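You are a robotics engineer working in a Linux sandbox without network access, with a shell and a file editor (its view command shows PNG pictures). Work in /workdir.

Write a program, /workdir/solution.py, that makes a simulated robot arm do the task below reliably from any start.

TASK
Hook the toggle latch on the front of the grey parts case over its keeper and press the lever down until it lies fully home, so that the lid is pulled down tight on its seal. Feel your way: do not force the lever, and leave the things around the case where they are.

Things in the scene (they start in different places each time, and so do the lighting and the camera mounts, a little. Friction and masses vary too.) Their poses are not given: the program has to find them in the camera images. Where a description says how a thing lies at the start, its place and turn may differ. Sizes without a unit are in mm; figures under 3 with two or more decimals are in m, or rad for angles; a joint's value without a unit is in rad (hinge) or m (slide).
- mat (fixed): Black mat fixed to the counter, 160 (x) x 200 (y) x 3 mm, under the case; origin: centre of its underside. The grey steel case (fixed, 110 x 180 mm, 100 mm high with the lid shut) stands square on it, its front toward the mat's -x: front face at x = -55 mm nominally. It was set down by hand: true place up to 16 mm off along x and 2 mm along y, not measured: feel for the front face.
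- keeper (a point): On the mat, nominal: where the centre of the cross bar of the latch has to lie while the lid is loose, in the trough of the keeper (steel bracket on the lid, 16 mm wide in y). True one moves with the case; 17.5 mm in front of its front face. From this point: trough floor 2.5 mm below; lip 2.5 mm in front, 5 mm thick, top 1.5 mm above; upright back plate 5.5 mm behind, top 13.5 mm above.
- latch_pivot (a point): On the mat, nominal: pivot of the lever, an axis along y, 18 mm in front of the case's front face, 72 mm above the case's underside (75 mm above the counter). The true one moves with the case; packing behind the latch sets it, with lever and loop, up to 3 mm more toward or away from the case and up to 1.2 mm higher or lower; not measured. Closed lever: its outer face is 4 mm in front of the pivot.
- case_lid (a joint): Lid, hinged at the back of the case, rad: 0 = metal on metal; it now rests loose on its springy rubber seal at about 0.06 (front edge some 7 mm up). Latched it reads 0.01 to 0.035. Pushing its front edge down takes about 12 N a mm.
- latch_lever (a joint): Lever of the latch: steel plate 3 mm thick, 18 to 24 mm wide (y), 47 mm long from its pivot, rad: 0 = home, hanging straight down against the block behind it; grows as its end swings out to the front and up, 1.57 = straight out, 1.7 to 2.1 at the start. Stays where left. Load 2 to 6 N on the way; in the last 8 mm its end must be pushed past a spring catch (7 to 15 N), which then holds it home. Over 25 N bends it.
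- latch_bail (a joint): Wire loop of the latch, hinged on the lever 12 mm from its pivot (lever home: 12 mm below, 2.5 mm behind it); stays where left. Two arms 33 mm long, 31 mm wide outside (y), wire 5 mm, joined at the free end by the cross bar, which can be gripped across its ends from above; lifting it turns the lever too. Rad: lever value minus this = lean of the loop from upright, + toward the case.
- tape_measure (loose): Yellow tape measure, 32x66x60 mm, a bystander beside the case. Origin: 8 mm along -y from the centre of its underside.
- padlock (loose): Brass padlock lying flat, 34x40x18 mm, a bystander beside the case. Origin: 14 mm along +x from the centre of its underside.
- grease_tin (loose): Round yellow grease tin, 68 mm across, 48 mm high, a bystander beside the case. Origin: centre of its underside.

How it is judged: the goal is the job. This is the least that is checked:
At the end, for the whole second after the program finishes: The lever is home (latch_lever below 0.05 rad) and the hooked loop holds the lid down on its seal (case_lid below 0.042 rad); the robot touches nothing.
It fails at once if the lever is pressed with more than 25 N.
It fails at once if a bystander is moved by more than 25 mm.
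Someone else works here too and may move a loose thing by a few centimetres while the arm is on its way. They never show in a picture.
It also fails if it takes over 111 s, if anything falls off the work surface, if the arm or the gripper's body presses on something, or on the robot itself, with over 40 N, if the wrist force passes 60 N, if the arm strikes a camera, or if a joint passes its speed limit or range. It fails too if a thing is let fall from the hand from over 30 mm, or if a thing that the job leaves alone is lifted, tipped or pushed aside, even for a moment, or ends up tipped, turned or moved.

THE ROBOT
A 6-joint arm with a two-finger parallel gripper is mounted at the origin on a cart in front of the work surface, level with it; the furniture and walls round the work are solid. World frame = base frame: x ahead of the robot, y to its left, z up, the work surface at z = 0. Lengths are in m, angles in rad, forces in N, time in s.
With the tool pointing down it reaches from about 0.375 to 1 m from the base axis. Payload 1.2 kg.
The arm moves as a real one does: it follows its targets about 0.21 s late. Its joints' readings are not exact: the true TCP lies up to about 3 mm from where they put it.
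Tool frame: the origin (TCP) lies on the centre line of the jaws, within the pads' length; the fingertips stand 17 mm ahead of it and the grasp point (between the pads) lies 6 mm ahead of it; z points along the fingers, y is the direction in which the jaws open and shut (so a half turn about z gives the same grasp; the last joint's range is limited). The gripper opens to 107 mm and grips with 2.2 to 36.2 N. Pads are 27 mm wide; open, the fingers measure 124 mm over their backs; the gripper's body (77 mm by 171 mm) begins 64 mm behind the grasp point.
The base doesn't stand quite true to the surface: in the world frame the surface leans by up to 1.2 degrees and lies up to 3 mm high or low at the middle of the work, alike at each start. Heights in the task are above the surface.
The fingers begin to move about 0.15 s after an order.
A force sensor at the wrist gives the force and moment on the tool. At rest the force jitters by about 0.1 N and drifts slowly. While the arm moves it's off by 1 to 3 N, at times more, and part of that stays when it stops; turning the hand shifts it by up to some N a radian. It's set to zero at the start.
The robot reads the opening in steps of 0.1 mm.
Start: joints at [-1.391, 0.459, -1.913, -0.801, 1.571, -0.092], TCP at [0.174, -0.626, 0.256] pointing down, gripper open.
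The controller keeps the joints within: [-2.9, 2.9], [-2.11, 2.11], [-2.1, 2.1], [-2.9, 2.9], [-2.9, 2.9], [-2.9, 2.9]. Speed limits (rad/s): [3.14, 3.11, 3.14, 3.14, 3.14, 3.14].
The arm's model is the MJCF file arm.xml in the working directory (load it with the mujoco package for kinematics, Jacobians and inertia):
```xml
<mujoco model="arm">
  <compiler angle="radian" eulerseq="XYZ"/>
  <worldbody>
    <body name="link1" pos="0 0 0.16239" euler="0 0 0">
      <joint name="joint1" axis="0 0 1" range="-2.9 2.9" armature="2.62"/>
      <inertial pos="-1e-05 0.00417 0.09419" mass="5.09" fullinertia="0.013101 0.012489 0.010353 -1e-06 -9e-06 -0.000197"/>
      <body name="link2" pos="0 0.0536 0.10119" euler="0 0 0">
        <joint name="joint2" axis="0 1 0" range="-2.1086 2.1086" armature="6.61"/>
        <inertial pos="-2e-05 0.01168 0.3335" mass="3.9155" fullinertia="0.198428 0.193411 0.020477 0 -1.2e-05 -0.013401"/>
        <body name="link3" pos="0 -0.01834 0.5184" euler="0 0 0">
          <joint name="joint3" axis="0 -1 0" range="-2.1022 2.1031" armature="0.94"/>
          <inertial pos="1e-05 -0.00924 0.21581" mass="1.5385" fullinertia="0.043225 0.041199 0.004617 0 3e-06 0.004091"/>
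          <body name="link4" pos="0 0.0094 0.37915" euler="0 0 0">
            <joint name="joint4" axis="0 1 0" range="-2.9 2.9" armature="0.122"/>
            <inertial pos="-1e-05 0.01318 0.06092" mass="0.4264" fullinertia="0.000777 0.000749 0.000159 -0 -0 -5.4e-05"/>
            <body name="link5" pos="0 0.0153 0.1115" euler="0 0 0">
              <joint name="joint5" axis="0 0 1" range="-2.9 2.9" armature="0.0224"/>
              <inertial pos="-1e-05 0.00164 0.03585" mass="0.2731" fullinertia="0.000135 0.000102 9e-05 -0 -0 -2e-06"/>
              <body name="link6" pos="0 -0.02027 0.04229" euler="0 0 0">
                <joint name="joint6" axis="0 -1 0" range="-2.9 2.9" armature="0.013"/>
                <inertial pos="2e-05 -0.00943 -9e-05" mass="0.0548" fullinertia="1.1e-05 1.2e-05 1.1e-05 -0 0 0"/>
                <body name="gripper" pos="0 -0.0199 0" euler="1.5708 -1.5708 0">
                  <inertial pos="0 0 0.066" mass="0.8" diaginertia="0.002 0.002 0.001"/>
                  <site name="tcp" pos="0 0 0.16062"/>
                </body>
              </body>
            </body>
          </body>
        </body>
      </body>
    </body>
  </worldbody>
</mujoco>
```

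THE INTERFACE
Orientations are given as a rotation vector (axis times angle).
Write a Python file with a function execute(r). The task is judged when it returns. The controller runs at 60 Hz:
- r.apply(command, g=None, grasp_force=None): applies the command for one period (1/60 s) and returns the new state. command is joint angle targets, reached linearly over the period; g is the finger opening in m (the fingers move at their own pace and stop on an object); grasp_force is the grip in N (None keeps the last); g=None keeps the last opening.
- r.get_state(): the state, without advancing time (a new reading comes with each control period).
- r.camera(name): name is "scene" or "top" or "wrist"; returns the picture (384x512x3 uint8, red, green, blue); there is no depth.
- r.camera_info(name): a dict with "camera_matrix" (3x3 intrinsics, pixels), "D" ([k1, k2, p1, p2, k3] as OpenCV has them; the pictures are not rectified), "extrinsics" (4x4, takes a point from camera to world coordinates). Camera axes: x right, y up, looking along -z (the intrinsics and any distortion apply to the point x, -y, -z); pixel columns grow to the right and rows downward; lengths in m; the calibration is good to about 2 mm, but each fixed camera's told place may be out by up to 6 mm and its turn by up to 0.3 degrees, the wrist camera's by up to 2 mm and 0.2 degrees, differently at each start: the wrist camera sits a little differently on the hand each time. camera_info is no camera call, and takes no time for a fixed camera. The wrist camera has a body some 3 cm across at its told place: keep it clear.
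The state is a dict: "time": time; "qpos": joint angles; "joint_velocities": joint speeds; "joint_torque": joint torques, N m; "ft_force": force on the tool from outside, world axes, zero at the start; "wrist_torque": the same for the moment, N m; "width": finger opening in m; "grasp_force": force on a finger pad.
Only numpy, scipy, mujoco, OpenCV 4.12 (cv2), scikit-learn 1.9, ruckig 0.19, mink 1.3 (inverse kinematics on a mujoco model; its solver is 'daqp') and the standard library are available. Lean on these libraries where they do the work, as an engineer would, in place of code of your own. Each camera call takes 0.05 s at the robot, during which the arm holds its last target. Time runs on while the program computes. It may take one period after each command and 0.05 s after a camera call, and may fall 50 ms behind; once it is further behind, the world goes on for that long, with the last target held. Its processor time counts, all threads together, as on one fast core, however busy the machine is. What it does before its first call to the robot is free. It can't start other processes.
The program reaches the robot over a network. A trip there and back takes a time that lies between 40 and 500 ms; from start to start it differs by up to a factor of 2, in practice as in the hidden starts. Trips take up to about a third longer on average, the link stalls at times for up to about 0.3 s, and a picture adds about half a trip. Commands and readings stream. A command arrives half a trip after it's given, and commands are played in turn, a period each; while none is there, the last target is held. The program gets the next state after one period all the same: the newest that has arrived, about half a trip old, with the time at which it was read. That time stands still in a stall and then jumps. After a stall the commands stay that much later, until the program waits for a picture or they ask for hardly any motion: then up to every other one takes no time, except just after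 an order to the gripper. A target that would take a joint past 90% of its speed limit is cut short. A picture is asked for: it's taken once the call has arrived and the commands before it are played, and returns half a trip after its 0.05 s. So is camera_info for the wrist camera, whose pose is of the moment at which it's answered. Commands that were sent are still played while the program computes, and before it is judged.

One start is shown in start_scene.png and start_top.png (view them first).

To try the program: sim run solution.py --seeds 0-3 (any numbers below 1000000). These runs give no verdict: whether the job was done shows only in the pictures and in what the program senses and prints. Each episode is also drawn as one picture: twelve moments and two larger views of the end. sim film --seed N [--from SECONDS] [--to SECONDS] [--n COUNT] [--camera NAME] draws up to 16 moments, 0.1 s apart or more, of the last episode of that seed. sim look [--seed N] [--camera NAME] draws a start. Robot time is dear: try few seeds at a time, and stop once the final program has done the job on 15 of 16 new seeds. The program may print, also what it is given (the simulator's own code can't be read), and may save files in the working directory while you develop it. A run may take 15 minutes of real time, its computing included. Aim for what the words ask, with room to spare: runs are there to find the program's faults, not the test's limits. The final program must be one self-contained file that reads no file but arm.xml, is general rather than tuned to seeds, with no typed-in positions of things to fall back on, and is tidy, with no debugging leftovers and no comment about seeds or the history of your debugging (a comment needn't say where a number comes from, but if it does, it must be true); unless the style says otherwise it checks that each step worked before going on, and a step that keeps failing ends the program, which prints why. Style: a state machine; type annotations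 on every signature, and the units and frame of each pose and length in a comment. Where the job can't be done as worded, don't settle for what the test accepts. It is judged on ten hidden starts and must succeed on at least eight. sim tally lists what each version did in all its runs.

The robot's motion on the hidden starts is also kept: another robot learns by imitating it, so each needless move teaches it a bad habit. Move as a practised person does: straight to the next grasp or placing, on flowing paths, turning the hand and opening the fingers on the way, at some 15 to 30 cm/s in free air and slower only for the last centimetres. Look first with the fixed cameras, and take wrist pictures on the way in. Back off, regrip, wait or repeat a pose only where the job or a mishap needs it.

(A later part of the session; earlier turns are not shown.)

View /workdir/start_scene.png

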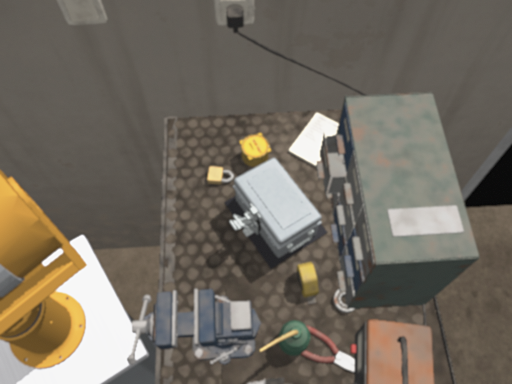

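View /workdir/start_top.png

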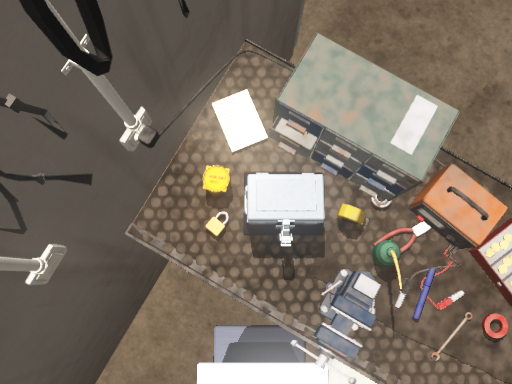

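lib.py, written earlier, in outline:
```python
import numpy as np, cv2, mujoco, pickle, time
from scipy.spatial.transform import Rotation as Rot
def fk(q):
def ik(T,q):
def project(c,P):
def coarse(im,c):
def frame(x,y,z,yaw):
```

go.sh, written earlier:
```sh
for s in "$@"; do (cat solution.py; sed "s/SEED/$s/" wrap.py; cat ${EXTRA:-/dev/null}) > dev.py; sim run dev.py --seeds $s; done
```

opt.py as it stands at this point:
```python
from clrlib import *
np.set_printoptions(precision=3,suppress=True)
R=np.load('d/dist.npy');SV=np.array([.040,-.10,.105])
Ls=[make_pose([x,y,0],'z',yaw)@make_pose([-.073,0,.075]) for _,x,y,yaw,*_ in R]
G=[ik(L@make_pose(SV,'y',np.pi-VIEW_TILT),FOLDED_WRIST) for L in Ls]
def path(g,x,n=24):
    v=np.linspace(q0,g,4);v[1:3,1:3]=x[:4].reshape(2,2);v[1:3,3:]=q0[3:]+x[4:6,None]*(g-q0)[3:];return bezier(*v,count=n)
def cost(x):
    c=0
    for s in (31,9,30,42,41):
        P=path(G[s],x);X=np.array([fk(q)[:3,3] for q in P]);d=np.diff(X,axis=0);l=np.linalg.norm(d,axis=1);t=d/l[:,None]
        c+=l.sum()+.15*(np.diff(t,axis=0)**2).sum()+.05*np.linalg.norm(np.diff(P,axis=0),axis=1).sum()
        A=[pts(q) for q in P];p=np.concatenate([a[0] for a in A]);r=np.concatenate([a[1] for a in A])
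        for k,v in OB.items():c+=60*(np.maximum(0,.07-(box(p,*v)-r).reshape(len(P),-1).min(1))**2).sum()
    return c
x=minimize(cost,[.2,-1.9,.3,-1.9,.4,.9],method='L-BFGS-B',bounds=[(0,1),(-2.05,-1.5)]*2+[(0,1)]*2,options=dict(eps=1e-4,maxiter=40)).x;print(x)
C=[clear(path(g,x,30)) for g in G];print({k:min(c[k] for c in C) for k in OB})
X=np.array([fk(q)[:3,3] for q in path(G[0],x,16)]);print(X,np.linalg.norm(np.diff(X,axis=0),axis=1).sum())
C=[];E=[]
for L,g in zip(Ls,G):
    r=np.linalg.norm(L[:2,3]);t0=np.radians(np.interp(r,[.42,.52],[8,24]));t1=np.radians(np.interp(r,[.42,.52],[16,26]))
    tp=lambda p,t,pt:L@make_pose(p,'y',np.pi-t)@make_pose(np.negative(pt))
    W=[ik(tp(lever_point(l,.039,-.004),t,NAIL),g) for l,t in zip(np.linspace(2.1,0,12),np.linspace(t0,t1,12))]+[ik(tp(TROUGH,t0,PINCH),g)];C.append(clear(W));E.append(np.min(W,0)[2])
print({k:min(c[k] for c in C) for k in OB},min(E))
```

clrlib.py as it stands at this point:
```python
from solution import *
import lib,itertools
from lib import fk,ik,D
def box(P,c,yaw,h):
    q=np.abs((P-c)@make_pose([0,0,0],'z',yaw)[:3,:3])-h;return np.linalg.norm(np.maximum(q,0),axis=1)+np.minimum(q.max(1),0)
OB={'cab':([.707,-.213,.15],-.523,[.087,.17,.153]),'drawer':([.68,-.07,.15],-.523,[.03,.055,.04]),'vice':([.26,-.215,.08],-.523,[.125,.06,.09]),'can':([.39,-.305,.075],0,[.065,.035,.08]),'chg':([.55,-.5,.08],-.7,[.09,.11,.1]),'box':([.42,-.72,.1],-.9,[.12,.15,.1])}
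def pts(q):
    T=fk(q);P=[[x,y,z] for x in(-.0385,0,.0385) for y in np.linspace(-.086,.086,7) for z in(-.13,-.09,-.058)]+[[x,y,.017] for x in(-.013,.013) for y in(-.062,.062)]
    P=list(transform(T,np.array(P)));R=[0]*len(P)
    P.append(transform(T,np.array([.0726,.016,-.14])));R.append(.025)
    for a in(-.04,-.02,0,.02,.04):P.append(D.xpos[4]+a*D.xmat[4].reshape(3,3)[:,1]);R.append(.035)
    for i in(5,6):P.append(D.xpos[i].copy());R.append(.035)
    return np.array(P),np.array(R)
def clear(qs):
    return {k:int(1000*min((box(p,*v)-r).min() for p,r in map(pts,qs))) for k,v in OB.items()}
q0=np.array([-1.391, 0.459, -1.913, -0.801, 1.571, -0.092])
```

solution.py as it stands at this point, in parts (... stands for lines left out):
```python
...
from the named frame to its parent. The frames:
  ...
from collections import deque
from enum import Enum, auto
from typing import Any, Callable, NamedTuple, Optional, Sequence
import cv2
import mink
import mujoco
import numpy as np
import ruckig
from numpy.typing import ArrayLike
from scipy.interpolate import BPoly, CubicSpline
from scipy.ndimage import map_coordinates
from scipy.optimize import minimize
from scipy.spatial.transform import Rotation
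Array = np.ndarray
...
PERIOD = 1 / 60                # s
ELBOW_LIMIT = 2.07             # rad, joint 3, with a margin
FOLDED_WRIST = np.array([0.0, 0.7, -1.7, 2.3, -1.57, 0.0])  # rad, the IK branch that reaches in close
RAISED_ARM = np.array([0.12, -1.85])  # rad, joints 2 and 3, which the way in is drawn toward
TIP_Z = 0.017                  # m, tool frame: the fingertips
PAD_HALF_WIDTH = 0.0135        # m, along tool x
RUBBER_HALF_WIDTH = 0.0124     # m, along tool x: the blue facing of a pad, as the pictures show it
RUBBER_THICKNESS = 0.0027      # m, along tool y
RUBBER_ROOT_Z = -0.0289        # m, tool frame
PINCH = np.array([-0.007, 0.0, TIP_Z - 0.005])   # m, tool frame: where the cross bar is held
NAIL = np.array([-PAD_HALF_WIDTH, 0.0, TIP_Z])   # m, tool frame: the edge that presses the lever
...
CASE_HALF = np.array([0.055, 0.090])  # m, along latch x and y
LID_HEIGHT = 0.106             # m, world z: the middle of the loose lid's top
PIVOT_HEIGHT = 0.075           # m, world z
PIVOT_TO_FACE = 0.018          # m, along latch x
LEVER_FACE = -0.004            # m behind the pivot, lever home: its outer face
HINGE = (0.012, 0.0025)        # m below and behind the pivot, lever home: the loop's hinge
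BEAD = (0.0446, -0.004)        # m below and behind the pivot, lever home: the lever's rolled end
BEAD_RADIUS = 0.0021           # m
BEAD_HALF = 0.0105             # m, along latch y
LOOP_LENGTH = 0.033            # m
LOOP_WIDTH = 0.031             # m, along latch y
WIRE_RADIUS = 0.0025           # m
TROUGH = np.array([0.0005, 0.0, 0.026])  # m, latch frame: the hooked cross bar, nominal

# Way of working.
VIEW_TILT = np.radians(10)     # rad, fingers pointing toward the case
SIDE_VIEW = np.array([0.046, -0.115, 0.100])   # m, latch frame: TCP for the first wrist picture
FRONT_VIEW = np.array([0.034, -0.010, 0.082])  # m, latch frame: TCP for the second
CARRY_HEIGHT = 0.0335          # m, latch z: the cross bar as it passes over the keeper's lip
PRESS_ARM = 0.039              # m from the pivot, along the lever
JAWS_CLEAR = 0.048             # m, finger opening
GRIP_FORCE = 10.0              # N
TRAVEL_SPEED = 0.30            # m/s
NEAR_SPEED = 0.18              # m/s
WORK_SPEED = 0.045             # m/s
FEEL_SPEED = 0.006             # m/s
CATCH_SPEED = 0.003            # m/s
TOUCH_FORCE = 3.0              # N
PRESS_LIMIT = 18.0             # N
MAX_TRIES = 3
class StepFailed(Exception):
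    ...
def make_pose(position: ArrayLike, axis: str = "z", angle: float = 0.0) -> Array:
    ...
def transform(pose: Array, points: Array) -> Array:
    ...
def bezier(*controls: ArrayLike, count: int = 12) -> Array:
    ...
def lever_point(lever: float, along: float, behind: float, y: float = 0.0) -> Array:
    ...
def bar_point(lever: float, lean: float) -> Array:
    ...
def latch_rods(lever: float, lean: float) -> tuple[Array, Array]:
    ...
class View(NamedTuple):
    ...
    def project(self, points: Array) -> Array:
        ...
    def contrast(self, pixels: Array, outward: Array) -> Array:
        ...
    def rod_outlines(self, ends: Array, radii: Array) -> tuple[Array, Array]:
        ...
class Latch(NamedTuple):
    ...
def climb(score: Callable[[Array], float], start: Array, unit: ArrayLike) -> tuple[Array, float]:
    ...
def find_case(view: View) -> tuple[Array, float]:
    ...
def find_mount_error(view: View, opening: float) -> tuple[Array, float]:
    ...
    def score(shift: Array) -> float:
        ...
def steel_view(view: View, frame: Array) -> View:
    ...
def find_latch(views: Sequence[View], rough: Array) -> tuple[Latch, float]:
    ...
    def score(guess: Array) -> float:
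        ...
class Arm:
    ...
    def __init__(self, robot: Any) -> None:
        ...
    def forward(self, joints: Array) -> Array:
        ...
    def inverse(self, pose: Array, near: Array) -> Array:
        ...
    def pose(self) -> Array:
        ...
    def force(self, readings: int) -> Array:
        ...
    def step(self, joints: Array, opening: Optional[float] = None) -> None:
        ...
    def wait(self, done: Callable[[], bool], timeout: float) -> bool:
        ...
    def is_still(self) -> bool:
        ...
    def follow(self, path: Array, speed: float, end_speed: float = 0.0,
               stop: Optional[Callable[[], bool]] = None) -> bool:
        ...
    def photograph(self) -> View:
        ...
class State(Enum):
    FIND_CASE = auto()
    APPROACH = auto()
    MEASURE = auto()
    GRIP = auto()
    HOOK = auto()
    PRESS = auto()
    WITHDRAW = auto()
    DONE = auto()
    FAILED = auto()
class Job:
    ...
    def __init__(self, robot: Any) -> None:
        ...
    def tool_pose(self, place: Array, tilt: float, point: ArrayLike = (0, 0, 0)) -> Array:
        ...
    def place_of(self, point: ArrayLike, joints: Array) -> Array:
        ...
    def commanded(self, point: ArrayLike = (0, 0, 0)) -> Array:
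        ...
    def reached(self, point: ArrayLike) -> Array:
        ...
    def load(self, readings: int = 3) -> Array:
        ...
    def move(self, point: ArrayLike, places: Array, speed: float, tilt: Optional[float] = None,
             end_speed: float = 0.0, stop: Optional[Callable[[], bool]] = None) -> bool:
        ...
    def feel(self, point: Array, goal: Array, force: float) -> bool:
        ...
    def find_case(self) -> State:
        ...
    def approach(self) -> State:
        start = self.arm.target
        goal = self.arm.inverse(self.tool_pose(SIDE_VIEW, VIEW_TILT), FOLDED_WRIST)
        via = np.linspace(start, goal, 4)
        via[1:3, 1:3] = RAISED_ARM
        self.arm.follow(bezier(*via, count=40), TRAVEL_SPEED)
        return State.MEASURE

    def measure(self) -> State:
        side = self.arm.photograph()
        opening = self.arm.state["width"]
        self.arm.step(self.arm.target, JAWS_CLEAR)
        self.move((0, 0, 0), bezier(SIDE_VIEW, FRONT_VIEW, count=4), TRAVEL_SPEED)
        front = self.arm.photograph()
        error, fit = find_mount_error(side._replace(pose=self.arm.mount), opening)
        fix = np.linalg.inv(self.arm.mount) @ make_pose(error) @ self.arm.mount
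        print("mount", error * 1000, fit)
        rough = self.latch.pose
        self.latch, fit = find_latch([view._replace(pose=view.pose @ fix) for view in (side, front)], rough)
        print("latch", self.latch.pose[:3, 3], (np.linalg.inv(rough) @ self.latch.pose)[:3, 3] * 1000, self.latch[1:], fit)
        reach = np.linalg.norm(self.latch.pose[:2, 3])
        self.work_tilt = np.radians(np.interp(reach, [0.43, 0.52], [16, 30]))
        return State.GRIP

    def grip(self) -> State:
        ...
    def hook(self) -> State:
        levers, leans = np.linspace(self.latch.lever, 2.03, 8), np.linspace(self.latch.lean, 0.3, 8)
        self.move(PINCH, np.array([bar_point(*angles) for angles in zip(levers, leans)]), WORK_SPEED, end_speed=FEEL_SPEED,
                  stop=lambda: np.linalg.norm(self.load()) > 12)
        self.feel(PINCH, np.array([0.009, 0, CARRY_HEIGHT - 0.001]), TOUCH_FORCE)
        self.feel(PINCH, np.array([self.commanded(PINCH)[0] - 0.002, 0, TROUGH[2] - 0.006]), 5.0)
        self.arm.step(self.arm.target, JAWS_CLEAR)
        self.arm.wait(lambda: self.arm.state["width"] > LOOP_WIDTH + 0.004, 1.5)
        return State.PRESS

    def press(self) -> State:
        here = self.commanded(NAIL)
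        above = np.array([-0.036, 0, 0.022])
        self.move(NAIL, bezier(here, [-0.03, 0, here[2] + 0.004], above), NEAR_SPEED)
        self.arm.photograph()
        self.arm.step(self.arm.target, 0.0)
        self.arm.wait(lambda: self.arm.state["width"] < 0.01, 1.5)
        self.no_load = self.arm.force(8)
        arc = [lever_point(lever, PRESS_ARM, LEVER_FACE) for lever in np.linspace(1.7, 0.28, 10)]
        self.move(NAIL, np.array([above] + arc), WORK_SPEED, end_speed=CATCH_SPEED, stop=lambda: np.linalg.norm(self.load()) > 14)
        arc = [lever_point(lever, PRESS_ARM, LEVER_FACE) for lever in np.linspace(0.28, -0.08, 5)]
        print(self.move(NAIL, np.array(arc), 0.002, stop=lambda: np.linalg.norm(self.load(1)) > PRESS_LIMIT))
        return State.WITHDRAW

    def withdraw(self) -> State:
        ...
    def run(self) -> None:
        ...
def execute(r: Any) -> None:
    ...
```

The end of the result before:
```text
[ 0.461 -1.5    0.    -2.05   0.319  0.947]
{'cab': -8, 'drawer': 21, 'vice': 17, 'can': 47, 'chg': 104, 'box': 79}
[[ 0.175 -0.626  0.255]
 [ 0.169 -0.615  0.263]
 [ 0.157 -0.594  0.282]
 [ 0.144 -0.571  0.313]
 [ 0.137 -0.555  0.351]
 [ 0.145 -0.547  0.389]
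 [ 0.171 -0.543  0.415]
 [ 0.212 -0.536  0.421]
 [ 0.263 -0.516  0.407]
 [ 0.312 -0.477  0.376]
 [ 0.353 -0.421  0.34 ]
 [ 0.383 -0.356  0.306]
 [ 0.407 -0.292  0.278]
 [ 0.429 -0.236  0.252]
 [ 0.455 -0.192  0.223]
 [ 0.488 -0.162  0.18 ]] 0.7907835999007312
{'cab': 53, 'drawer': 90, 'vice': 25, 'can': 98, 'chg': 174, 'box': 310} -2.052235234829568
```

```bash
cd /workdir; sed -i "s/SV=np.array(\[.040,-.10,.105\])/SV=np.array([-.012,-.16,.115])/; s/G=\[ik(L@make_pose(SV,'y',np.pi-VIEW_TILT)/G=[ik(L@make_pose(SV,'z',-.5)@make_pose([0,0,0],'y',np.pi-VIEW_TILT)/; s/0,.07-/0,.06-/; s/(31,9,30,42,41)/(31,9,25,42,41)/" opt.py; python opt.py
```

```text
[ 0.494 -1.5    0.    -2.05   0.296  0.77 ]
{'cab': 35, 'drawer': 53, 'vice': 1, 'can': 16, 'chg': 85, 'box': 79}
[[ 0.175 -0.626  0.255]
 [ 0.17  -0.62   0.262]
 [ 0.16  -0.603  0.277]
 [ 0.148 -0.583  0.301]
 [ 0.139 -0.563  0.332]
 [ 0.137 -0.549  0.366]
 [ 0.145 -0.54   0.395]
 [ 0.168 -0.535  0.414]
 [ 0.201 -0.527  0.416]
 [ 0.243 -0.511  0.401]
 [ 0.286 -0.482  0.371]
 [ 0.325 -0.438  0.333]
 [ 0.357 -0.384  0.293]
 [ 0.382 -0.325  0.255]
 [ 0.405 -0.266  0.222]
 [ 0.427 -0.213  0.19 ]] 0.7024430195948135
{'cab': 53, 'drawer': 90, 'vice': 25, 'can': 98, 'chg': 174, 'box': 310} -2.0522352632267897
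```

```bash
cd /workdir; sed -i "s/'vice':(\[.26,-.215,.08\],-.523,\[.125,.06,.09\])/'vice':([.22,-.19,.08],-.523,[.07,.06,.09]),'anvil':([.32,-.245,.07],-.523,[.06,.04,.075])/; s/for y in(-.062,.062)/for y in(-.033,.033)/" clrlib.py; sed -i "s/-.012,-.16,.115/-.012,-.165,.125/; s/;return bezier(\*v/;v[1:3,0]=q0[0]+x[6:8]*(g-q0)[0];return bezier(*v/; s/\[.2,-1.9,.3,-1.9,.4,.9\]/[.2,-1.9,.3,-1.9,.3,.7,.4,.7]/; s/\[(0,1)\]\*2,opt/[(0,1)]*4,opt/" opt.py; python opt.py
```

```text
[ 0.431 -1.775  0.099 -2.05   0.463  0.729  1.     1.   ]
{'cab': 33, 'drawer': 54, 'vice': 47, 'anvil': 36, 'can': 31, 'chg': 85, 'box': 87}
[[ 0.175 -0.626  0.255]
 [ 0.198 -0.567  0.243]
 [ 0.206 -0.519  0.256]
 [ 0.212 -0.487  0.284]
 [ 0.222 -0.469  0.316]
 [ 0.241 -0.458  0.345]
 [ 0.266 -0.45   0.364]
 [ 0.295 -0.44   0.371]
 [ 0.324 -0.426  0.366]
 [ 0.35  -0.407  0.351]
 [ 0.371 -0.383  0.328]
 [ 0.387 -0.353  0.301]
 [ 0.398 -0.321  0.272]
 [ 0.406 -0.286  0.245]
 [ 0.415 -0.251  0.221]
 [ 0.426 -0.218  0.2  ]] 0.6211484328228458
{'cab': 53, 'drawer': 90, 'vice': 30, 'anvil': 45, 'can': 98, 'chg': 174, 'box': 310} -2.0522353230361525
```

```bash
cd /workdir; python - <<'E'
s=open('solution.py').read()
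import re
s=re.sub(r"RAISED_ARM = .*\n","ARCH = np.array([[0.38, -1.78], [0.10, -2.05]])  # rad, joints 2 and 3: draw the way in up and inward\nFOLD_SHARES = np.array([[0.46], [0.73]])         # of the wrist's turn, at those two control points\n",s)
s=s.replace("[0.046, -0.115, 0.100]","[-0.012, -0.165, 0.125]").replace("[0.034, -0.010, 0.082]","[0.008, -0.010, 0.082]")
s=s.replace("CARRY_HEIGHT = ","SIDE_HEADING = -0.5            # rad about latch z, for the first picture\nCARRY_HEIGHT = ")
s=s.replace("""        goal = self.arm.inverse(self.tool_pose(SIDE_VIEW, VIEW_TILT), FOLDED_WRIST)
        via = np.linspace(start, goal, 4)
        via[1:3, 1:3] = RAISED_ARM
        self.arm.follow(bezier(*via, count=40), TRAVEL_SPEED)
""","""        side = make_pose(SIDE_VIEW, "z", SIDE_HEADING) @ make_pose(np.zeros(3), "y", np.pi - VIEW_TILT)
        goal = self.arm.inverse(self.latch.pose @ side, FOLDED_WRIST)
        via = np.c_[[goal[0]] * 2, ARCH, start[3:] + FOLD_SHARES * (goal - start)[3:]]
        self.arm.step(start, JAWS_CLEAR)
        self.arm.follow(bezier(start, *via, goal, count=40), TRAVEL_SPEED)
""")
s=s.replace("""        self.arm.step(self.arm.target, JAWS_CLEAR)
        self.move((0, 0, 0), bezier(SIDE_VIEW, FRONT_VIEW, count=4), TRAVEL_SPEED)
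""","""        goal = self.arm.inverse(self.tool_pose(FRONT_VIEW, VIEW_TILT), self.arm.target)
        self.arm.follow(bezier(self.arm.target, goal), TRAVEL_SPEED)
""")
s=s.replace("np.interp(reach, [0.43, 0.52], [16, 30]))","np.interp(reach, [0.42, 0.52], [8, 24]))\n        self.home_tilt = np.radians(np.interp(reach, [0.42, 0.52], [16, 26]))")
s=s.replace("np.array([above] + arc), WORK_SPEED,","np.array([above] + arc), WORK_SPEED, self.home_tilt,")
open('solution.py','w').write(s)
E
cat > lg.py <<'E'
from solution import *
from lib import fk
import pickle,sys
np.set_printoptions(precision=1,suppress=True,floatmode='fixed')
o=pickle.load(open(f'd/run_{sys.argv[1]}.pkl','rb'));t0,t1,k=map(float,sys.argv[2:5]);L=o['latch'][0];Li=np.linalg.inv(L);pt=NAIL if sys.argv[5]=='n' else PINCH
for i,(c,g,s,f0) in enumerate(o['log']):
    if t0<=s['time']<=t1 and (i%k==0 or g is not None):
        a=transform(Li@fk(c),pt)*1000;b=transform(Li@fk(s['qpos']),pt)*1000
        print('%.2f'%s['time'],a,b,'F',(s['ft_force']-f0)@L[:3,:3],'w%.1f g%.1f'%(s['width']*1000,s['grasp_force']),'' if g is None else g)
E
cat > pv.py <<'E'
from solution import *
from lib import fk
import pickle,sys
B=[]
for s in sys.argv[1:]:
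    o=pickle.load(open(f'd/run_{s}.pkl','rb'))
    for n,im,q,*_ in o['pics']:
        if n!='wrist':continue
        v=View(im,o['lens']['camera_matrix'],o['lens']['D'],fk(q)@o['mount']);u=v.project(transform(o['latch'][0],np.array([-.012,0,.005])))
        z=cv2.resize(cv2.getRectSubPix(im[...,::-1].copy(),(150,150),tuple(u.round())),None,fx=3,fy=3,interpolation=cv2.INTER_CUBIC);cv2.putText(z,s,(5,20),0,.7,(0,255,255),2);B.append(z)
B+=[B[0]*0]*(-len(B)%4);cv2.imwrite('m.png',np.vstack([np.hstack(B[i:i+4]) for i in range(0,len(B),4)]))
E
sh go.sh 0; python lg.py 0 6.5 30 5 p; python pv.py 0
```

View /workdir/m.png

```text
seed 0: ran (27.74 s, 0.33 s of it while the program computed)
  peaks (forces smoothed over 0.04 s; joint_speed as a share of its limit): {'wrist_N': 7.98, 'joint_speed': 0.46}
  printed:
    mount [ 1.666 -1.445  2.034] 0.6522102228958773
    latch [ 0.459 -0.06   0.074] [-4.097 -4.529 -1.435] (1.7883843979875043, -0.7164413275842073) 0.19508875733061454
    grip 8.4833 0.03051 10.000705439597368 [-1.995 -0.087  3.089]
    feel True 11.025 [ 2.475 -0.027 33.717] [-4.636 -0.01  -3.4  ]
    feel True 12.7667 [ 1.858 -0.007 27.831] [ 2.923 -0.3    5.704]
    False
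seed 0 drawn, picture: /workdir/pics/film_9_0.png
1 run
6.70 [20.9 -5.8 72.8] [21.0 -5.9 72.9] F [ 1.6 -2.6  0.2] w48.0 g0.0 
6.78 [19.3 -5.6 72.4] [21.0 -5.9 72.8] F [ 1.4 -2.5  0.3] w48.0 g0.0 
6.85 [14.1 -5.1 71.1] [21.0 -5.8 72.8] F [ 1.8 -2.7  0.3] w48.0 g0.0 
6.96 [ 4.9 -4.1 68.2] [21.0 -5.8 72.8] F [ 1.5 -2.6  0.1] w48.0 g0.0 
7.01 [-6.6 -2.9 63.3] [20.9 -5.8 72.7] F [ 1.7 -2.9  0.4] w48.0 g0.0 
7.12 [-17.8  -1.7  56.5] [19.2 -5.3 71.5] F [ 1.8 -2.5  0.5] w48.0 g0.0 
7.18 [-26.9  -0.7  47.3] [16.1 -4.8 70.4] F [ 1.7 -2.4  0.6] w48.0 g0.0 
7.28 [-32.1  -0.2  37.1] [ 9.3 -4.2 68.5] F [ 2.0 -2.9  0.1] w48.0 g0.0 
7.37 [-33.7  -0.0  29.3] [ 0.0 -3.3 65.2] F [ 2.0 -2.5  0.6] w48.0 g0.0 
7.43 [-33.9  -0.0  25.7] [-7.8 -2.5 61.2] F [ 1.5 -2.4  0.6] w48.0 g0.0 
7.53 [-33.9   0.0  25.0] [-19.1  -1.3  53.0] F [ 1.4 -2.2  0.4] w48.0 g0.0 
7.58 [-33.9   0.0  25.0] [-23.0  -0.9  48.8] F [ 1.5 -2.3 -0.1] w48.0 g0.0 0.0
7.62 [-33.9   0.0  25.0] [-26.1  -0.5  44.6] F [ 1.1 -2.6  0.2] w48.0 g0.0 
7.70 [-33.9   0.0  25.0] [-30.4  -0.1  37.1] F [ 1.1 -2.5 -0.1] w48.0 g0.0 
7.78 [-33.9   0.0  25.0] [-32.6   0.1  31.3] F [ 1.5 -2.2 -0.3] w48.0 g0.0 
7.86 [-33.9   0.0  25.0] [-33.4   0.2  28.2] F [ 1.7 -2.7  0.5] w48.0 g0.0 
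7.95 [-33.9   0.0  25.0] [-33.6   0.1  26.4] F [ 1.6 -2.6  0.4] w42.3 g0.0 
8.04 [-33.9   0.0  25.0] [-33.8   0.1  25.8] F [-0.5 -0.1  0.9] w30.4 g10.3 
8.11 [-33.9   0.0  25.0] [-33.9   0.1  25.6] F [-0.5 -0.2  1.4] w30.5 g10.0 
8.18 [-33.9   0.0  25.0] [-34.0   0.1  25.5] F [-0.9 -0.2  2.0] w30.5 g10.0 
8.29 [-33.9   0.0  25.0] [-34.2   0.1  25.3] F [-1.4 -0.0  2.4] w30.5 g10.0 
8.36 [-33.9   0.0  25.0] [-34.2   0.1  25.3] F [-1.6 -0.3  2.7] w30.5 g10.0 
8.46 [-33.9   0.0  25.0] [-34.2   0.1  25.2] F [-1.9  0.0  3.0] w30.5 g10.0 
8.50 [-33.9   0.0  25.1] [-34.2   0.1  25.2] F [-1.9  0.0  3.0] w30.5 g10.0 
8.61 [-32.6   0.0  26.2] [-34.3   0.1  25.1] F [-2.5 -0.2  3.4] w30.5 g10.0 
8.70 [-30.0   0.0  28.4] [-34.3   0.1  25.1] F [-2.6 -0.0  3.5] w30.5 g10.0 
8.78 [-27.1   0.0  30.3] [-34.3   0.1  25.1] F [-2.9  0.1  3.5] w30.5 g10.0 
8.87 [-24.0  -0.0  32.0] [-34.3   0.1  25.1] F [-3.3 -0.0  3.5] w30.5 g10.0 
8.92 [-20.8   0.0  33.3] [-34.1   0.0  25.3] F [-3.5  0.1  3.5] w30.5 g10.0 
9.03 [-17.4   0.0  34.3] [-32.4  -0.0  26.7] F [-5.0  0.7  4.0] w30.5 g10.0 
9.10 [-14.0  -0.0  35.0] [-30.4  -0.0  28.1] F [-5.2  0.6  4.0] w30.5 g10.0 
9.19 [-10.5   0.0  35.3] [-26.9  -0.0  30.0] F [-3.7  0.4  3.8] w30.4 g10.0 
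9.28 [-6.9  0.0 35.3] [-22.8  -0.0  31.8] F [-1.6  1.2  0.1] w30.4 g10.0 
9.35 [-3.7  0.0 34.9] [-19.5  -0.1  33.0] F [ 0.2  1.5 -5.0] w30.4 g10.0 
9.45 [-2.3  0.0 34.6] [-16.0  -0.1  34.2] F [-1.0  1.2 -4.6] w30.4 g10.0 
9.52 [-1.8  0.0 34.6] [-13.7  -0.1  34.6] F [-1.4  0.9 -4.9] w30.4 g10.0 
9.62 [-1.4  0.0 34.5] [-9.9 -0.1 34.9] F [-1.4  0.8 -4.3] w30.4 g10.0 
9.70 [-0.9  0.0 34.4] [-6.8 -0.1 34.8] F [-2.1  0.5 -4.3] w30.4 g10.0 
9.78 [-0.5  0.0 34.3] [-4.9 -0.0 34.6] F [-2.5  0.4 -4.2] w30.4 g10.0 
9.86 [ 0.0  0.0 34.2] [-3.5 -0.0 34.4] F [-3.0  0.3 -4.4] w30.5 g10.0 
9.95 [ 0.5  0.0 34.1] [-2.5 -0.0 34.4] F [-2.9  0.4 -4.1] w30.5 g10.0 
10.03 [ 0.9  0.0 34.0] [-1.8 -0.0 34.4] F [-3.0  0.5 -4.4] w30.5 g10.0 
10.10 [ 1.4  0.0 33.9] [-1.3 -0.0 34.4] F [-3.1  0.2 -3.9] w30.5 g10.0 
10.20 [ 1.9  0.0 33.8] [-0.7 -0.0 34.4] F [-3.2  0.2 -4.0] w30.5 g10.0 
10.29 [ 2.3  0.0 33.8] [-0.1 -0.0 34.2] F [-3.2 -0.1 -3.9] w30.5 g10.0 
10.37 [ 2.8  0.0 33.7] [ 0.3 -0.0 34.2] F [-3.5  0.0 -3.8] w30.5 g10.0 
10.43 [ 3.3  0.0 33.6] [ 0.6 -0.0 34.1] F [-3.1  0.1 -3.8] w30.5 g10.0 
10.53 [ 3.7  0.0 33.5] [ 1.3 -0.0 34.0] F [-3.4  0.2 -3.9] w30.5 g10.0 
10.62 [ 4.2  0.0 33.4] [ 1.7 -0.0 33.9] F [-3.6  0.0 -3.7] w30.5 g10.0 
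10.70 [ 4.7  0.0 33.3] [ 2.2 -0.0 33.8] F [-3.3  0.1 -3.7] w30.5 g10.0 
10.79 [ 4.9  0.0 33.3] [ 2.7 -0.0 33.7] F [-3.9 -0.2 -3.7] w30.5 g10.0 
10.87 [ 3.9 -0.0 33.5] [ 3.1 -0.0 33.6] F [-3.9 -0.1 -3.6] w30.5 g10.0 
10.94 [ 2.6 -0.0 33.7] [ 3.5 -0.0 33.5] F [-3.8 -0.2 -3.5] w30.5 g10.0 
11.03 [ 2.5 -0.0 33.7] [ 3.8 -0.0 33.5] F [-4.8 -0.1 -3.0] w30.5 g10.0 
11.10 [ 2.4 -0.0 33.3] [ 3.9 -0.0 33.4] F [-5.5 -0.6 -1.9] w30.5 g10.0 
11.20 [ 2.4 -0.0 32.9] [ 3.9 -0.0 33.4] F [-4.8 -0.4 -1.6] w30.5 g10.0 
11.28 [ 2.3 -0.0 32.4] [ 3.8 -0.0 33.4] F [-3.1 -0.7  0.3] w30.5 g10.0 
11.37 [ 2.2 -0.0 31.9] [ 3.8 -0.0 33.4] F [-2.0 -0.6 -0.7] w30.5 g10.0 
11.45 [ 2.1 -0.0 31.4] [ 3.7  0.0 33.4] F [-0.9 -0.9  1.0] w30.5 g10.0 
11.53 [ 2.1 -0.0 31.0] [ 3.7  0.0 33.3] F [ 0.0 -1.1  4.1] w30.5 g10.0 
11.62 [ 2.0 -0.0 30.5] [ 3.5  0.0 33.2] F [ 0.1 -0.8  3.8] w30.5 g10.0 
11.68 [ 1.9 -0.0 30.0] [ 3.3  0.0 33.0] F [ 0.5 -0.6  4.2] w30.5 g10.0 
11.77 [ 1.9 -0.0 29.5] [ 3.1 -0.0 32.7] F [ 0.7 -0.8  4.0] w30.5 g10.0 
11.87 [ 1.8 -0.0 29.1] [ 2.8 -0.0 32.0] F [ 0.6 -0.8  4.3] w30.5 g10.0 
11.94 [ 1.7 -0.0 28.6] [ 2.6 -0.0 31.3] F [ 1.3 -0.2  4.2] w30.5 g10.0 
12.03 [ 1.7 -0.0 28.1] [ 2.4 -0.0 30.6] F [ 1.3 -0.8  4.0] w30.5 g10.0 
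12.12 [ 1.6 -0.0 27.6] [ 2.2 -0.0 30.0] F [ 1.6 -0.5  4.1] w30.5 g10.0 
12.20 [ 1.5 -0.0 27.2] [ 2.1 -0.0 29.5] F [ 1.6 -0.5  4.3] w30.5 g10.0 
12.27 [ 1.5 -0.0 26.7] [ 2.0 -0.0 29.1] F [ 1.4 -0.8  4.2] w30.5 g10.0 
12.35 [ 1.4 -0.0 26.2] [ 2.0 -0.0 28.7] F [ 1.9 -0.4  4.3] w30.5 g10.0 
12.43 [ 1.3 -0.0 25.7] [ 1.9 -0.0 28.2] F [ 1.8 -0.2  4.2] w30.5 g10.0 
12.53 [ 1.3 -0.0 25.5] [ 1.8 -0.0 27.6] F [ 2.2 -0.1  4.9] w30.5 g10.0 
12.62 [ 1.5 -0.0 26.4] [ 1.8 -0.0 27.2] F [ 2.5 -0.3  5.2] w30.5 g10.0 
12.69 [ 1.8 -0.0 27.7] [ 1.8 -0.0 26.8] F [ 2.6 -0.4  5.3] w30.5 g10.0 
12.78 [ 1.9 -0.0 27.8] [ 1.8 -0.0 26.3] F [ 2.9 -0.1  5.8] w30.5 g10.0 0.048
12.87 [ 1.9 -0.0 27.8] [ 1.8 -0.0 26.0] F [ 3.0 -0.2  5.8] w30.5 g10.0 
12.95 [ 1.9 -0.0 27.8] [ 1.8 -0.0 26.0] F [ 3.0 -0.2  5.2] w30.5 g10.0 
13.03 [ 1.9 -0.0 27.8] [ 1.5  0.0 26.1] F [ 2.9 -0.7  3.2] w30.5 g10.0 
13.10 [ 1.9 -0.0 27.8] [ 1.2  0.0 26.3] F [ 1.9 -0.5  0.4] w30.7 g4.1 
13.20 [ 1.8 -0.0 27.8] [ 0.7  0.1 26.6] F [ 0.1 -0.0  0.3] w43.5 g0.0 
13.29 [ 0.0 -0.0 28.0] [ 0.8  0.1 26.9] F [-0.1 -0.1  0.1] w47.3 g0.0 
13.34 [-5.7 -0.0 28.5] [ 0.9  0.1 27.1] F [-0.1 -0.1  0.2] w47.8 g0.0 
13.43 [-15.4  -0.0  29.1] [ 1.3  0.0 27.4] F [-0.4 -0.1  0.3] w47.9 g0.0 
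13.53 [-26.5   0.0  29.3] [ 1.4 -0.0 27.7] F [-0.1 -0.2  0.2] w48.0 g0.0 
13.61 [-36.3   0.0  28.4] [ 0.6  0.0 27.9] F [ 0.3 -0.0  0.1] w48.0 g0.0 
13.70 [-41.9   0.0  26.4] [-3.8  0.1 28.0] F [ 0.6 -0.2 -0.1] w48.0 g0.0 
13.78 [-43.5   0.0  25.3] [-10.4   0.1  28.4] F [ 0.2 -0.3  0.5] w48.0 g0.0 
13.86 [-43.6   0.0  25.2] [-19.5   0.0  28.9] F [-0.5 -0.2  0.2] w48.0 g0.0 
13.94 [-43.6   0.0  25.2] [-28.7  -0.0  29.0] F [-0.9 -0.3  0.2] w48.0 g0.0 
14.04 [-43.6   0.0  25.2] [-36.9  -0.1  27.8] F [-0.5  0.2  0.1] w48.0 g0.0 
14.12 [-43.6   0.0  25.2] [-40.3  -0.1  26.7] F [-0.0 -0.4  0.3] w48.0 g0.0 
14.20 [-43.6   0.0  25.2] [-42.0  -0.1  25.8] F [ 0.0 -0.1  0.0] w48.0 g0.0 
14.62 [-43.6   0.0  25.2] [-43.5   0.0  25.0] F [ 0.0 -0.3  0.2] w48.0 g0.0 0.0
14.66 [-43.6   0.0  25.2] [-43.5   0.0  25.1] F [-0.2 -0.3  0.1] w48.0 g0.0 
14.78 [-43.6   0.0  25.2] [-43.5   0.0  25.1] F [ 0.1 -0.3  0.0] w48.0 g0.0 
14.85 [-43.6   0.0  25.2] [-43.5   0.0  25.1] F [ 0.0 -0.5  0.2] w48.0 g0.0 
14.93 [-43.6   0.0  25.2] [-43.6   0.0  25.2] F [ 0.0 -0.3  0.0] w47.7 g0.0 
15.02 [-43.6   0.0  25.2] [-43.6   0.0  25.2] F [-0.2 -0.3  0.1] w36.6 g0.0 
15.12 [-43.6   0.0  25.2] [-43.6   0.0  25.2] F [ 0.1 -0.3 -0.1] w16.7 g0.0 
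15.19 [-43.6   0.0  25.1] [-43.6   0.0  25.2] F [ 0.0  0.2 -0.0] w4.1 g0.0 
15.28 [-43.7   0.0  23.4] [-43.6   0.0  25.2] F [0.1 0.1 0.0] w0.6 g0.0 
15.36 [-44.1   0.0  20.0] [-43.6   0.0  25.2] F [ 0.1 -0.1 -0.0] w0.5 g0.0 
15.43 [-44.8   0.0  16.6] [-43.6   0.0  25.2] F [ 0.1 -0.1  0.1] w0.5 g0.0 
15.52 [-45.5   0.0  13.3] [-43.5  -0.0  25.1] F [-0.2 -0.3  0.1] w0.5 g0.0 
15.61 [-46.2  -0.0  10.0] [-43.3  -0.0  24.3] F [ 0.1 -0.1  0.2] w0.5 g0.0 
15.68 [-46.6  -0.0   6.7] [-43.5  -0.0  22.5] F [0.7 0.1 0.2] w0.5 g0.0 
15.78 [-46.8   0.0   3.4] [-44.4  -0.0  18.2] F [ 0.4  0.4 -0.1] w0.5 g0.0 
15.85 [-46.7   0.0  -0.0] [-45.0  -0.0  15.4] F [-0.1  0.2  0.1] w0.5 g0.0 
15.95 [-46.4   0.0  -3.4] [-45.9  -0.0  11.4] F [0.0 0.5 0.0] w0.5 g0.0 
16.01 [-45.7   0.0  -6.7] [-46.2  -0.0   9.1] F [-0.2  0.2  0.4] w0.5 g0.0 
16.11 [-44.7   0.0 -10.1] [-46.6  -0.0   5.2] F [-0.1  0.0  0.1] w0.5 g0.0 
16.20 [-43.5   0.0 -13.3] [-46.5  -0.0   1.6] F [ 0.5 -0.2  1.0] w0.5 g0.5 
16.27 [-41.9   0.0 -16.5] [-46.1  -0.0  -1.0] F [ 1.0 -0.3  2.2] w0.5 g0.8 
16.36 [-40.0   0.0 -19.5] [-45.3  -0.0  -4.6] F [1.5 0.0 3.0] w0.5 g1.2 
16.40 [-37.9   0.0 -22.4] [-45.0  -0.0  -6.2] F [ 1.0 -0.2  3.5] w0.5 g1.4 
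16.51 [-35.5   0.0 -25.1] [-43.8  -0.0 -10.1] F [2.1 0.5 4.5] w0.5 g1.8 
16.60 [-32.9  -0.0 -27.5] [-42.4  -0.1 -13.5] F [2.1 0.2 5.4] w0.5 g2.1 
16.69 [-30.0  -0.0 -29.8] [-41.3  -0.1 -16.4] F [1.4 0.7 5.6] w0.5 g2.2 
16.77 [-26.9   0.0 -31.7] [-40.1  -0.1 -18.9] F [1.8 0.5 6.3] w0.5 g2.4 
16.84 [-23.9   0.0 -33.3] [-38.8  -0.2 -21.0] F [2.3 0.9 6.5] w0.5 g2.6 
16.92 [-22.6   0.0 -33.9] [-37.1  -0.2 -23.3] F [1.7 0.6 6.6] w0.5 g2.6 
17.02 [-22.4   0.0 -34.0] [-34.0  -0.3 -26.5] F [1.1 0.6 7.4] w0.5 g2.7 
17.10 [-22.2   0.0 -34.0] [-31.6  -0.3 -28.6] F [1.4 0.9 7.4] w0.5 g2.7 
17.19 [-22.1   0.0 -34.1] [-28.4  -0.3 -30.8] F [1.3 0.4 7.5] w0.5 g2.9 
17.24 [-21.9   0.0 -34.1] [-26.8  -0.3 -31.8] F [1.4 0.4 7.9] w0.5 g3.1 
17.36 [-21.8   0.0 -34.2] [-24.2  -0.3 -33.2] F [1.3 0.1 7.8] w0.5 g3.2 
17.44 [-21.6   0.0 -34.3] [-23.4  -0.3 -33.6] F [1.3 0.1 7.5] w0.5 g3.1 
17.52 [-21.5   0.0 -34.3] [-23.0  -0.3 -33.8] F [1.1 0.3 7.3] w0.5 g3.0 
17.60 [-21.3   0.0 -34.4] [-22.7  -0.3 -33.9] F [1.1 0.0 7.0] w0.5 g3.0 
17.70 [-21.2   0.0 -34.4] [-22.4  -0.3 -34.0] F [1.0 0.3 7.0] w0.5 g2.9 
17.78 [-21.0   0.0 -34.5] [-22.2  -0.3 -34.1] F [1.0 0.2 7.1] w0.5 g2.9 
17.86 [-20.9   0.0 -34.5] [-22.1  -0.3 -34.1] F [1.0 0.5 6.9] w0.5 g2.9 
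17.95 [-20.7   0.0 -34.6] [-21.9  -0.3 -34.2] F [0.9 0.5 6.9] w0.5 g2.8 
18.03 [-20.6   0.0 -34.6] [-21.7  -0.3 -34.3] F [1.0 0.3 7.2] w0.5 g2.9 
18.11 [-20.4   0.0 -34.7] [-21.5  -0.3 -34.3] F [0.9 0.5 7.0] w0.5 g2.9 
18.19 [-20.3   0.0 -34.7] [-21.4  -0.3 -34.4] F [0.6 0.1 6.2] w0.5 g2.5 
18.26 [-20.1   0.0 -34.8] [-21.2  -0.3 -34.5] F [0.9 0.2 6.7] w0.5 g2.7 
18.36 [-20.0   0.0 -34.8] [-21.1  -0.3 -34.6] F [0.8 0.3 6.6] w0.5 g2.7 
18.38 [-19.8   0.0 -34.9] [-21.0  -0.3 -34.6] F [0.7 0.4 6.6] w0.5 g2.6 
18.52 [-19.7   0.0 -34.9] [-20.8  -0.3 -34.7] F [0.8 0.1 6.8] w0.5 g2.6 
18.61 [-19.5   0.0 -35.0] [-20.6  -0.3 -34.7] F [ 0.7 -0.1  6.7] w0.5 g2.6 
18.70 [-19.4   0.0 -35.0] [-20.5  -0.3 -34.8] F [1.0 0.1 6.4] w0.5 g2.6 
18.77 [-19.2   0.0 -35.1] [-20.4  -0.3 -34.8] F [0.6 0.0 6.5] w0.5 g2.6 
18.83 [-19.1   0.0 -35.1] [-20.3  -0.3 -34.9] F [0.6 0.3 6.7] w0.5 g2.6 
18.94 [-18.9   0.0 -35.2] [-20.1  -0.3 -34.9] F [ 1.0 -0.2  6.7] w0.5 g2.6 
19.01 [-18.8   0.0 -35.2] [-20.0  -0.3 -35.0] F [ 0.7 -0.0  6.3] w0.5 g2.6 
19.10 [-18.6   0.0 -35.3] [-19.8  -0.3 -35.0] F [1.0 0.0 6.6] w0.5 g2.6 
19.19 [-18.5   0.0 -35.3] [-19.6  -0.3 -35.1] F [0.7 0.1 6.5] w0.5 g2.5 
19.27 [-18.3   0.0 -35.3] [-19.5  -0.3 -35.2] F [0.6 0.1 6.1] w0.5 g2.4 
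19.35 [-18.2   0.0 -35.4] [-19.7  -0.3 -35.4] F [0.2 0.0 3.3] w0.5 g1.3 
19.43 [-18.0   0.0 -35.4] [-19.4  -0.3 -35.4] F [-0.1  0.0  4.0] w0.5 g1.5 
19.53 [-17.9   0.0 -35.5] [-19.1  -0.2 -35.5] F [-0.3 -0.3  3.1] w0.5 g1.3 
19.61 [-17.7   0.0 -35.5] [-18.8  -0.2 -35.5] F [-0.2 -0.3  2.7] w0.5 g1.2 
19.68 [-17.6   0.0 -35.5] [-18.6  -0.2 -35.5] F [-0.3 -0.5  2.5] w0.5 g1.1 
19.76 [-17.4   0.0 -35.6] [-18.4  -0.1 -35.5] F [-0.3 -0.7  2.1] w0.5 g1.0 
19.86 [-17.3   0.0 -35.6] [-18.2  -0.1 -35.6] F [-0.4 -0.9  2.3] w0.5 g0.9 
19.92 [-17.1   0.0 -35.7] [-18.0  -0.1 -35.6] F [-0.3 -1.0  1.9] w0.5 g0.8 
20.01 [-17.0   0.0 -35.7] [-17.8  -0.1 -35.6] F [-0.7 -1.0  1.6] w0.5 g0.8 
20.09 [-16.8   0.0 -35.7] [-17.6  -0.1 -35.6] F [-0.5 -1.0  1.6] w0.5 g0.7 
20.19 [-16.6   0.0 -35.8] [-17.4  -0.1 -35.7] F [-0.4 -1.1  1.6] w0.5 g0.7 
20.27 [-16.5   0.0 -35.8] [-17.3  -0.1 -35.7] F [-0.6 -1.0  1.3] w0.5 g0.6 
20.36 [-16.3   0.0 -35.8] [-17.2  -0.1 -35.7] F [-1.2 -1.1  1.6] w0.5 g0.9 
20.42 [-16.2   0.0 -35.9] [-17.2  -0.1 -35.7] F [-1.4 -1.5  2.0] w0.5 g1.1 
20.49 [-16.0   0.0 -35.9] [-17.2  -0.0 -35.7] F [-2.0 -1.7  2.0] w0.5 g1.3 
20.60 [-15.9   0.0 -35.9] [-17.1  -0.0 -35.8] F [-2.4 -1.9  2.8] w0.5 g1.8 
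20.70 [-15.7   0.0 -36.0] [-17.1  -0.0 -35.8] F [-3.3 -1.9  3.3] w0.5 g2.2 
20.77 [-15.6   0.0 -36.0] [-17.0  -0.0 -35.8] F [-3.9 -2.0  3.8] w0.5 g2.5 
20.86 [-15.4   0.0 -36.0] [-16.8  -0.0 -35.8] F [-3.9 -2.1  3.6] w0.5 g2.5 
20.93 [-15.3   0.0 -36.1] [-16.5  -0.0 -35.9] F [-4.1 -2.1  3.2] w0.5 g2.6 
21.01 [-15.1   0.0 -36.1] [-16.2  -0.0 -36.0] F [-4.4 -1.9  3.3] w0.5 g2.5 
21.09 [-14.9   0.0 -36.1] [-15.9  -0.0 -36.0] F [-3.8 -1.9  3.0] w0.5 g2.4 
21.19 [-14.8   0.0 -36.1] [-15.6  -0.0 -36.1] F [-3.7 -1.9  2.8] w0.5 g2.3 
21.28 [-14.6   0.0 -36.2] [-15.3  -0.0 -36.1] F [-3.7 -1.5  2.4] w0.5 g2.1 
21.32 [-14.5   0.0 -36.2] [-15.1  -0.0 -36.1] F [-3.3 -1.9  1.8] w0.5 g2.0 
21.42 [-14.3   0.0 -36.2] [-14.8  -0.0 -36.2] F [-3.3 -1.6  1.6] w0.5 g1.7 
21.52 [-14.2   0.0 -36.3] [-14.6  -0.0 -36.2] F [-2.8 -1.4  1.2] w0.5 g1.5 
21.59 [-14.0   0.0 -36.3] [-14.5  -0.0 -36.2] F [-2.6 -1.9  0.9] w0.5 g1.4 
21.67 [-13.9   0.0 -36.3] [-14.4  -0.0 -36.2] F [-2.5 -1.6  0.8] w0.5 g1.4 
21.75 [-13.7   0.0 -36.3] [-14.2  -0.0 -36.3] F [-2.4 -1.1  0.4] w0.5 g1.2 
21.86 [-13.5   0.0 -36.4] [-13.9   0.0 -36.3] F [-1.7 -1.6  0.5] w0.5 g1.0 
21.93 [-13.4   0.0 -36.4] [-13.7   0.1 -36.3] F [-1.4 -1.1  0.8] w0.5 g0.8 
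22.02 [-13.2   0.0 -36.4] [-13.5   0.1 -36.3] F [-1.1 -0.9  0.4] w0.5 g0.6 
22.11 [-13.1   0.0 -36.4] [-13.4   0.1 -36.3] F [-0.9 -0.7  0.3] w0.5 g0.5 
22.15 [-12.9   0.0 -36.4] [-13.3   0.1 -36.3] F [-1.1 -0.5  0.3] w0.5 g0.5 
22.15 [-12.8   0.0 -36.5] [-13.3   0.1 -36.3] F [-1.1 -0.5  0.3] w0.5 g0.5 
22.33 [-12.6   0.0 -36.5] [-12.9   0.3 -36.3] F [-0.1  0.4  0.3] w0.5 g0.0 
22.43 [-12.5   0.0 -36.5] [-13.0   0.3 -36.4] F [0.0 0.5 0.4] w0.5 g0.0 
22.52 [-12.3   0.0 -36.5] [-13.0   0.2 -36.4] F [-0.1  0.3  0.1] w0.5 g0.0 
22.60 [-12.1   0.0 -36.5] [-13.0   0.2 -36.4] F [-0.3  0.4  0.2] w0.5 g0.0 
22.67 [-12.0   0.0 -36.5] [-12.8   0.1 -36.4] F [-0.3  0.0  0.2] w0.5 g0.0 
22.77 [-11.8   0.0 -36.6] [-12.6   0.0 -36.5] F [-0.1  0.2  0.3] w0.5 g0.0 
22.86 [-11.7   0.0 -36.6] [-12.4  -0.0 -36.5] F [0.1 0.4 0.1] w0.5 g0.0 
22.94 [-11.5   0.0 -36.6] [-12.2  -0.0 -36.5] F [-0.0  0.4  0.3] w0.5 g0.0 
22.99 [-11.4   0.0 -36.6] [-12.1   0.0 -36.5] F [-0.1  0.4  0.1] w0.5 g0.0 
23.10 [-11.2   0.0 -36.6] [-11.9   0.0 -36.6] F [-0.2  0.4  0.1] w0.5 g0.0 
23.19 [-11.0   0.0 -36.6] [-11.7   0.0 -36.6] F [-0.1  0.1  0.3] w0.5 g0.0 
23.27 [-10.9   0.0 -36.6] [-11.6   0.0 -36.6] F [-0.1  0.4 -0.0] w0.5 g0.0 
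23.35 [-10.7   0.0 -36.7] [-11.5   0.0 -36.6] F [-0.0  0.3  0.1] w0.5 g0.0 
23.44 [-10.6   0.0 -36.7] [-11.3   0.0 -36.6] F [-0.3  0.4  0.1] w0.5 g0.0 
23.52 [-10.4   0.0 -36.7] [-11.2   0.0 -36.6] F [-0.2  0.3  0.3] w0.5 g0.0 
23.62 [-10.3   0.0 -36.7] [-11.0   0.0 -36.6] F [-0.2  0.2  0.1] w0.5 g0.0 
23.68 [-10.1   0.0 -36.7] [-10.8   0.0 -36.7] F [-0.3  0.2  0.4] w0.5 g0.0 
23.77 [ -9.9   0.0 -36.7] [-10.7   0.0 -36.7] F [-0.3  0.2  0.3] w0.5 g0.1 
23.86 [ -9.8   0.0 -36.7] [-10.7   0.0 -36.7] F [-0.7 -0.1  0.3] w0.5 g0.3 
23.94 [ -9.6   0.0 -36.7] [-10.6   0.0 -36.7] F [-0.8  0.1  0.8] w0.5 g0.5 
24.00 [ -9.5   0.0 -36.7] [-10.6   0.0 -36.7] F [-1.6 -0.2  0.7] w0.5 g0.6 
24.06 [ -9.3   0.0 -36.7] [-10.6   0.0 -36.7] F [-1.8 -0.2  0.8] w0.5 g0.8 
24.06 [ -9.2   0.0 -36.7] [-10.6   0.0 -36.7] F [-1.8 -0.2  0.8] w0.5 g0.8 
24.06 [ -9.0   0.0 -36.7] [-10.6   0.0 -36.7] F [-1.8 -0.2  0.8] w0.5 g0.8 
24.36 [ -8.9   0.0 -36.8] [-10.4   0.0 -36.7] F [-4.1 -0.3  1.9] w0.5 g1.9 
24.43 [ -8.7   0.0 -36.8] [-10.4   0.0 -36.7] F [-4.4 -0.5  2.3] w0.5 g2.1 
24.50 [ -9.0   0.0 -36.8] [-10.4   0.0 -36.7] F [-5.0 -0.6  2.2] w0.5 g2.4 
24.61 [-11.5   0.0 -36.5] [-10.3   0.0 -36.7] F [-5.5 -0.4  2.7] w0.5 g2.7 
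24.68 [-17.3   0.0 -33.3] [-10.3   0.1 -36.7] F [-6.2 -0.5  2.9] w0.5 g3.0 
24.76 [-23.2   0.0 -23.5] [-10.3   0.1 -36.7] F [-6.8 -0.5  3.1] w0.5 g3.1 
24.86 [-25.9   0.0  -9.7] [-10.3   0.1 -36.8] F [-6.1 -0.6  3.4] w0.5 g3.1 
24.93 [-25.9   0.0   4.6] [-10.4   0.1 -36.9] F [-2.8 -0.4  3.7] w0.5 g2.1 
25.02 [-24.0   0.0  18.8] [-12.2   0.3 -36.0] F [ 0.4 -0.1 -0.5] w0.5 g0.0 
25.10 [-20.3   0.0  32.6] [-17.6   0.3 -30.8] F [-0.4  0.1 -0.8] w0.5 g0.0 
25.18 [-14.6   0.0  45.6] [-21.6   0.3 -21.8] F [-0.6 -0.4 -0.3] w0.5 g0.0 
25.25 [-6.6  0.0 56.7] [-23.5   0.1 -10.2] F [ 0.6 -0.9  0.2] w0.5 g0.0 
25.34 [ 2.0  0.0 63.4] [-24.0   0.1   5.0] F [-1.1 -0.1  0.1] w0.5 g0.0 
25.43 [ 8.2  0.0 65.7] [-21.9  -0.2  20.2] F [-0.6  0.3  0.0] w0.5 g0.0 
25.52 [10.5  0.0 66.1] [-17.5  -0.4  35.0] F [ 0.1 -0.2 -0.3] w0.5 g0.0 
25.57 [10.7 -0.0 66.2] [-14.1  -0.4  42.5] F [ 0.3 -0.1  0.1] w0.5 g0.0 
25.68 [10.7 -0.0 66.2] [-4.7 -0.5 55.9] F [-0.9  0.1  0.6] w0.5 g0.0 
25.78 [10.7 -0.0 66.2] [ 3.3 -0.4 62.9] F [0.2 0.5 0.6] w0.5 g0.0 
25.78 [10.7 -0.0 66.2] [ 3.3 -0.4 62.9] F [0.2 0.5 0.6] w0.5 g0.0 
25.78 [10.7 -0.0 66.2] [ 3.3 -0.4 62.9] F [0.2 0.5 0.6] w0.5 g0.0 
26.03 [10.7 -0.0 66.2] [ 9.8 -0.1 65.9] F [0.1 0.0 0.5] w0.5 g0.0
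```

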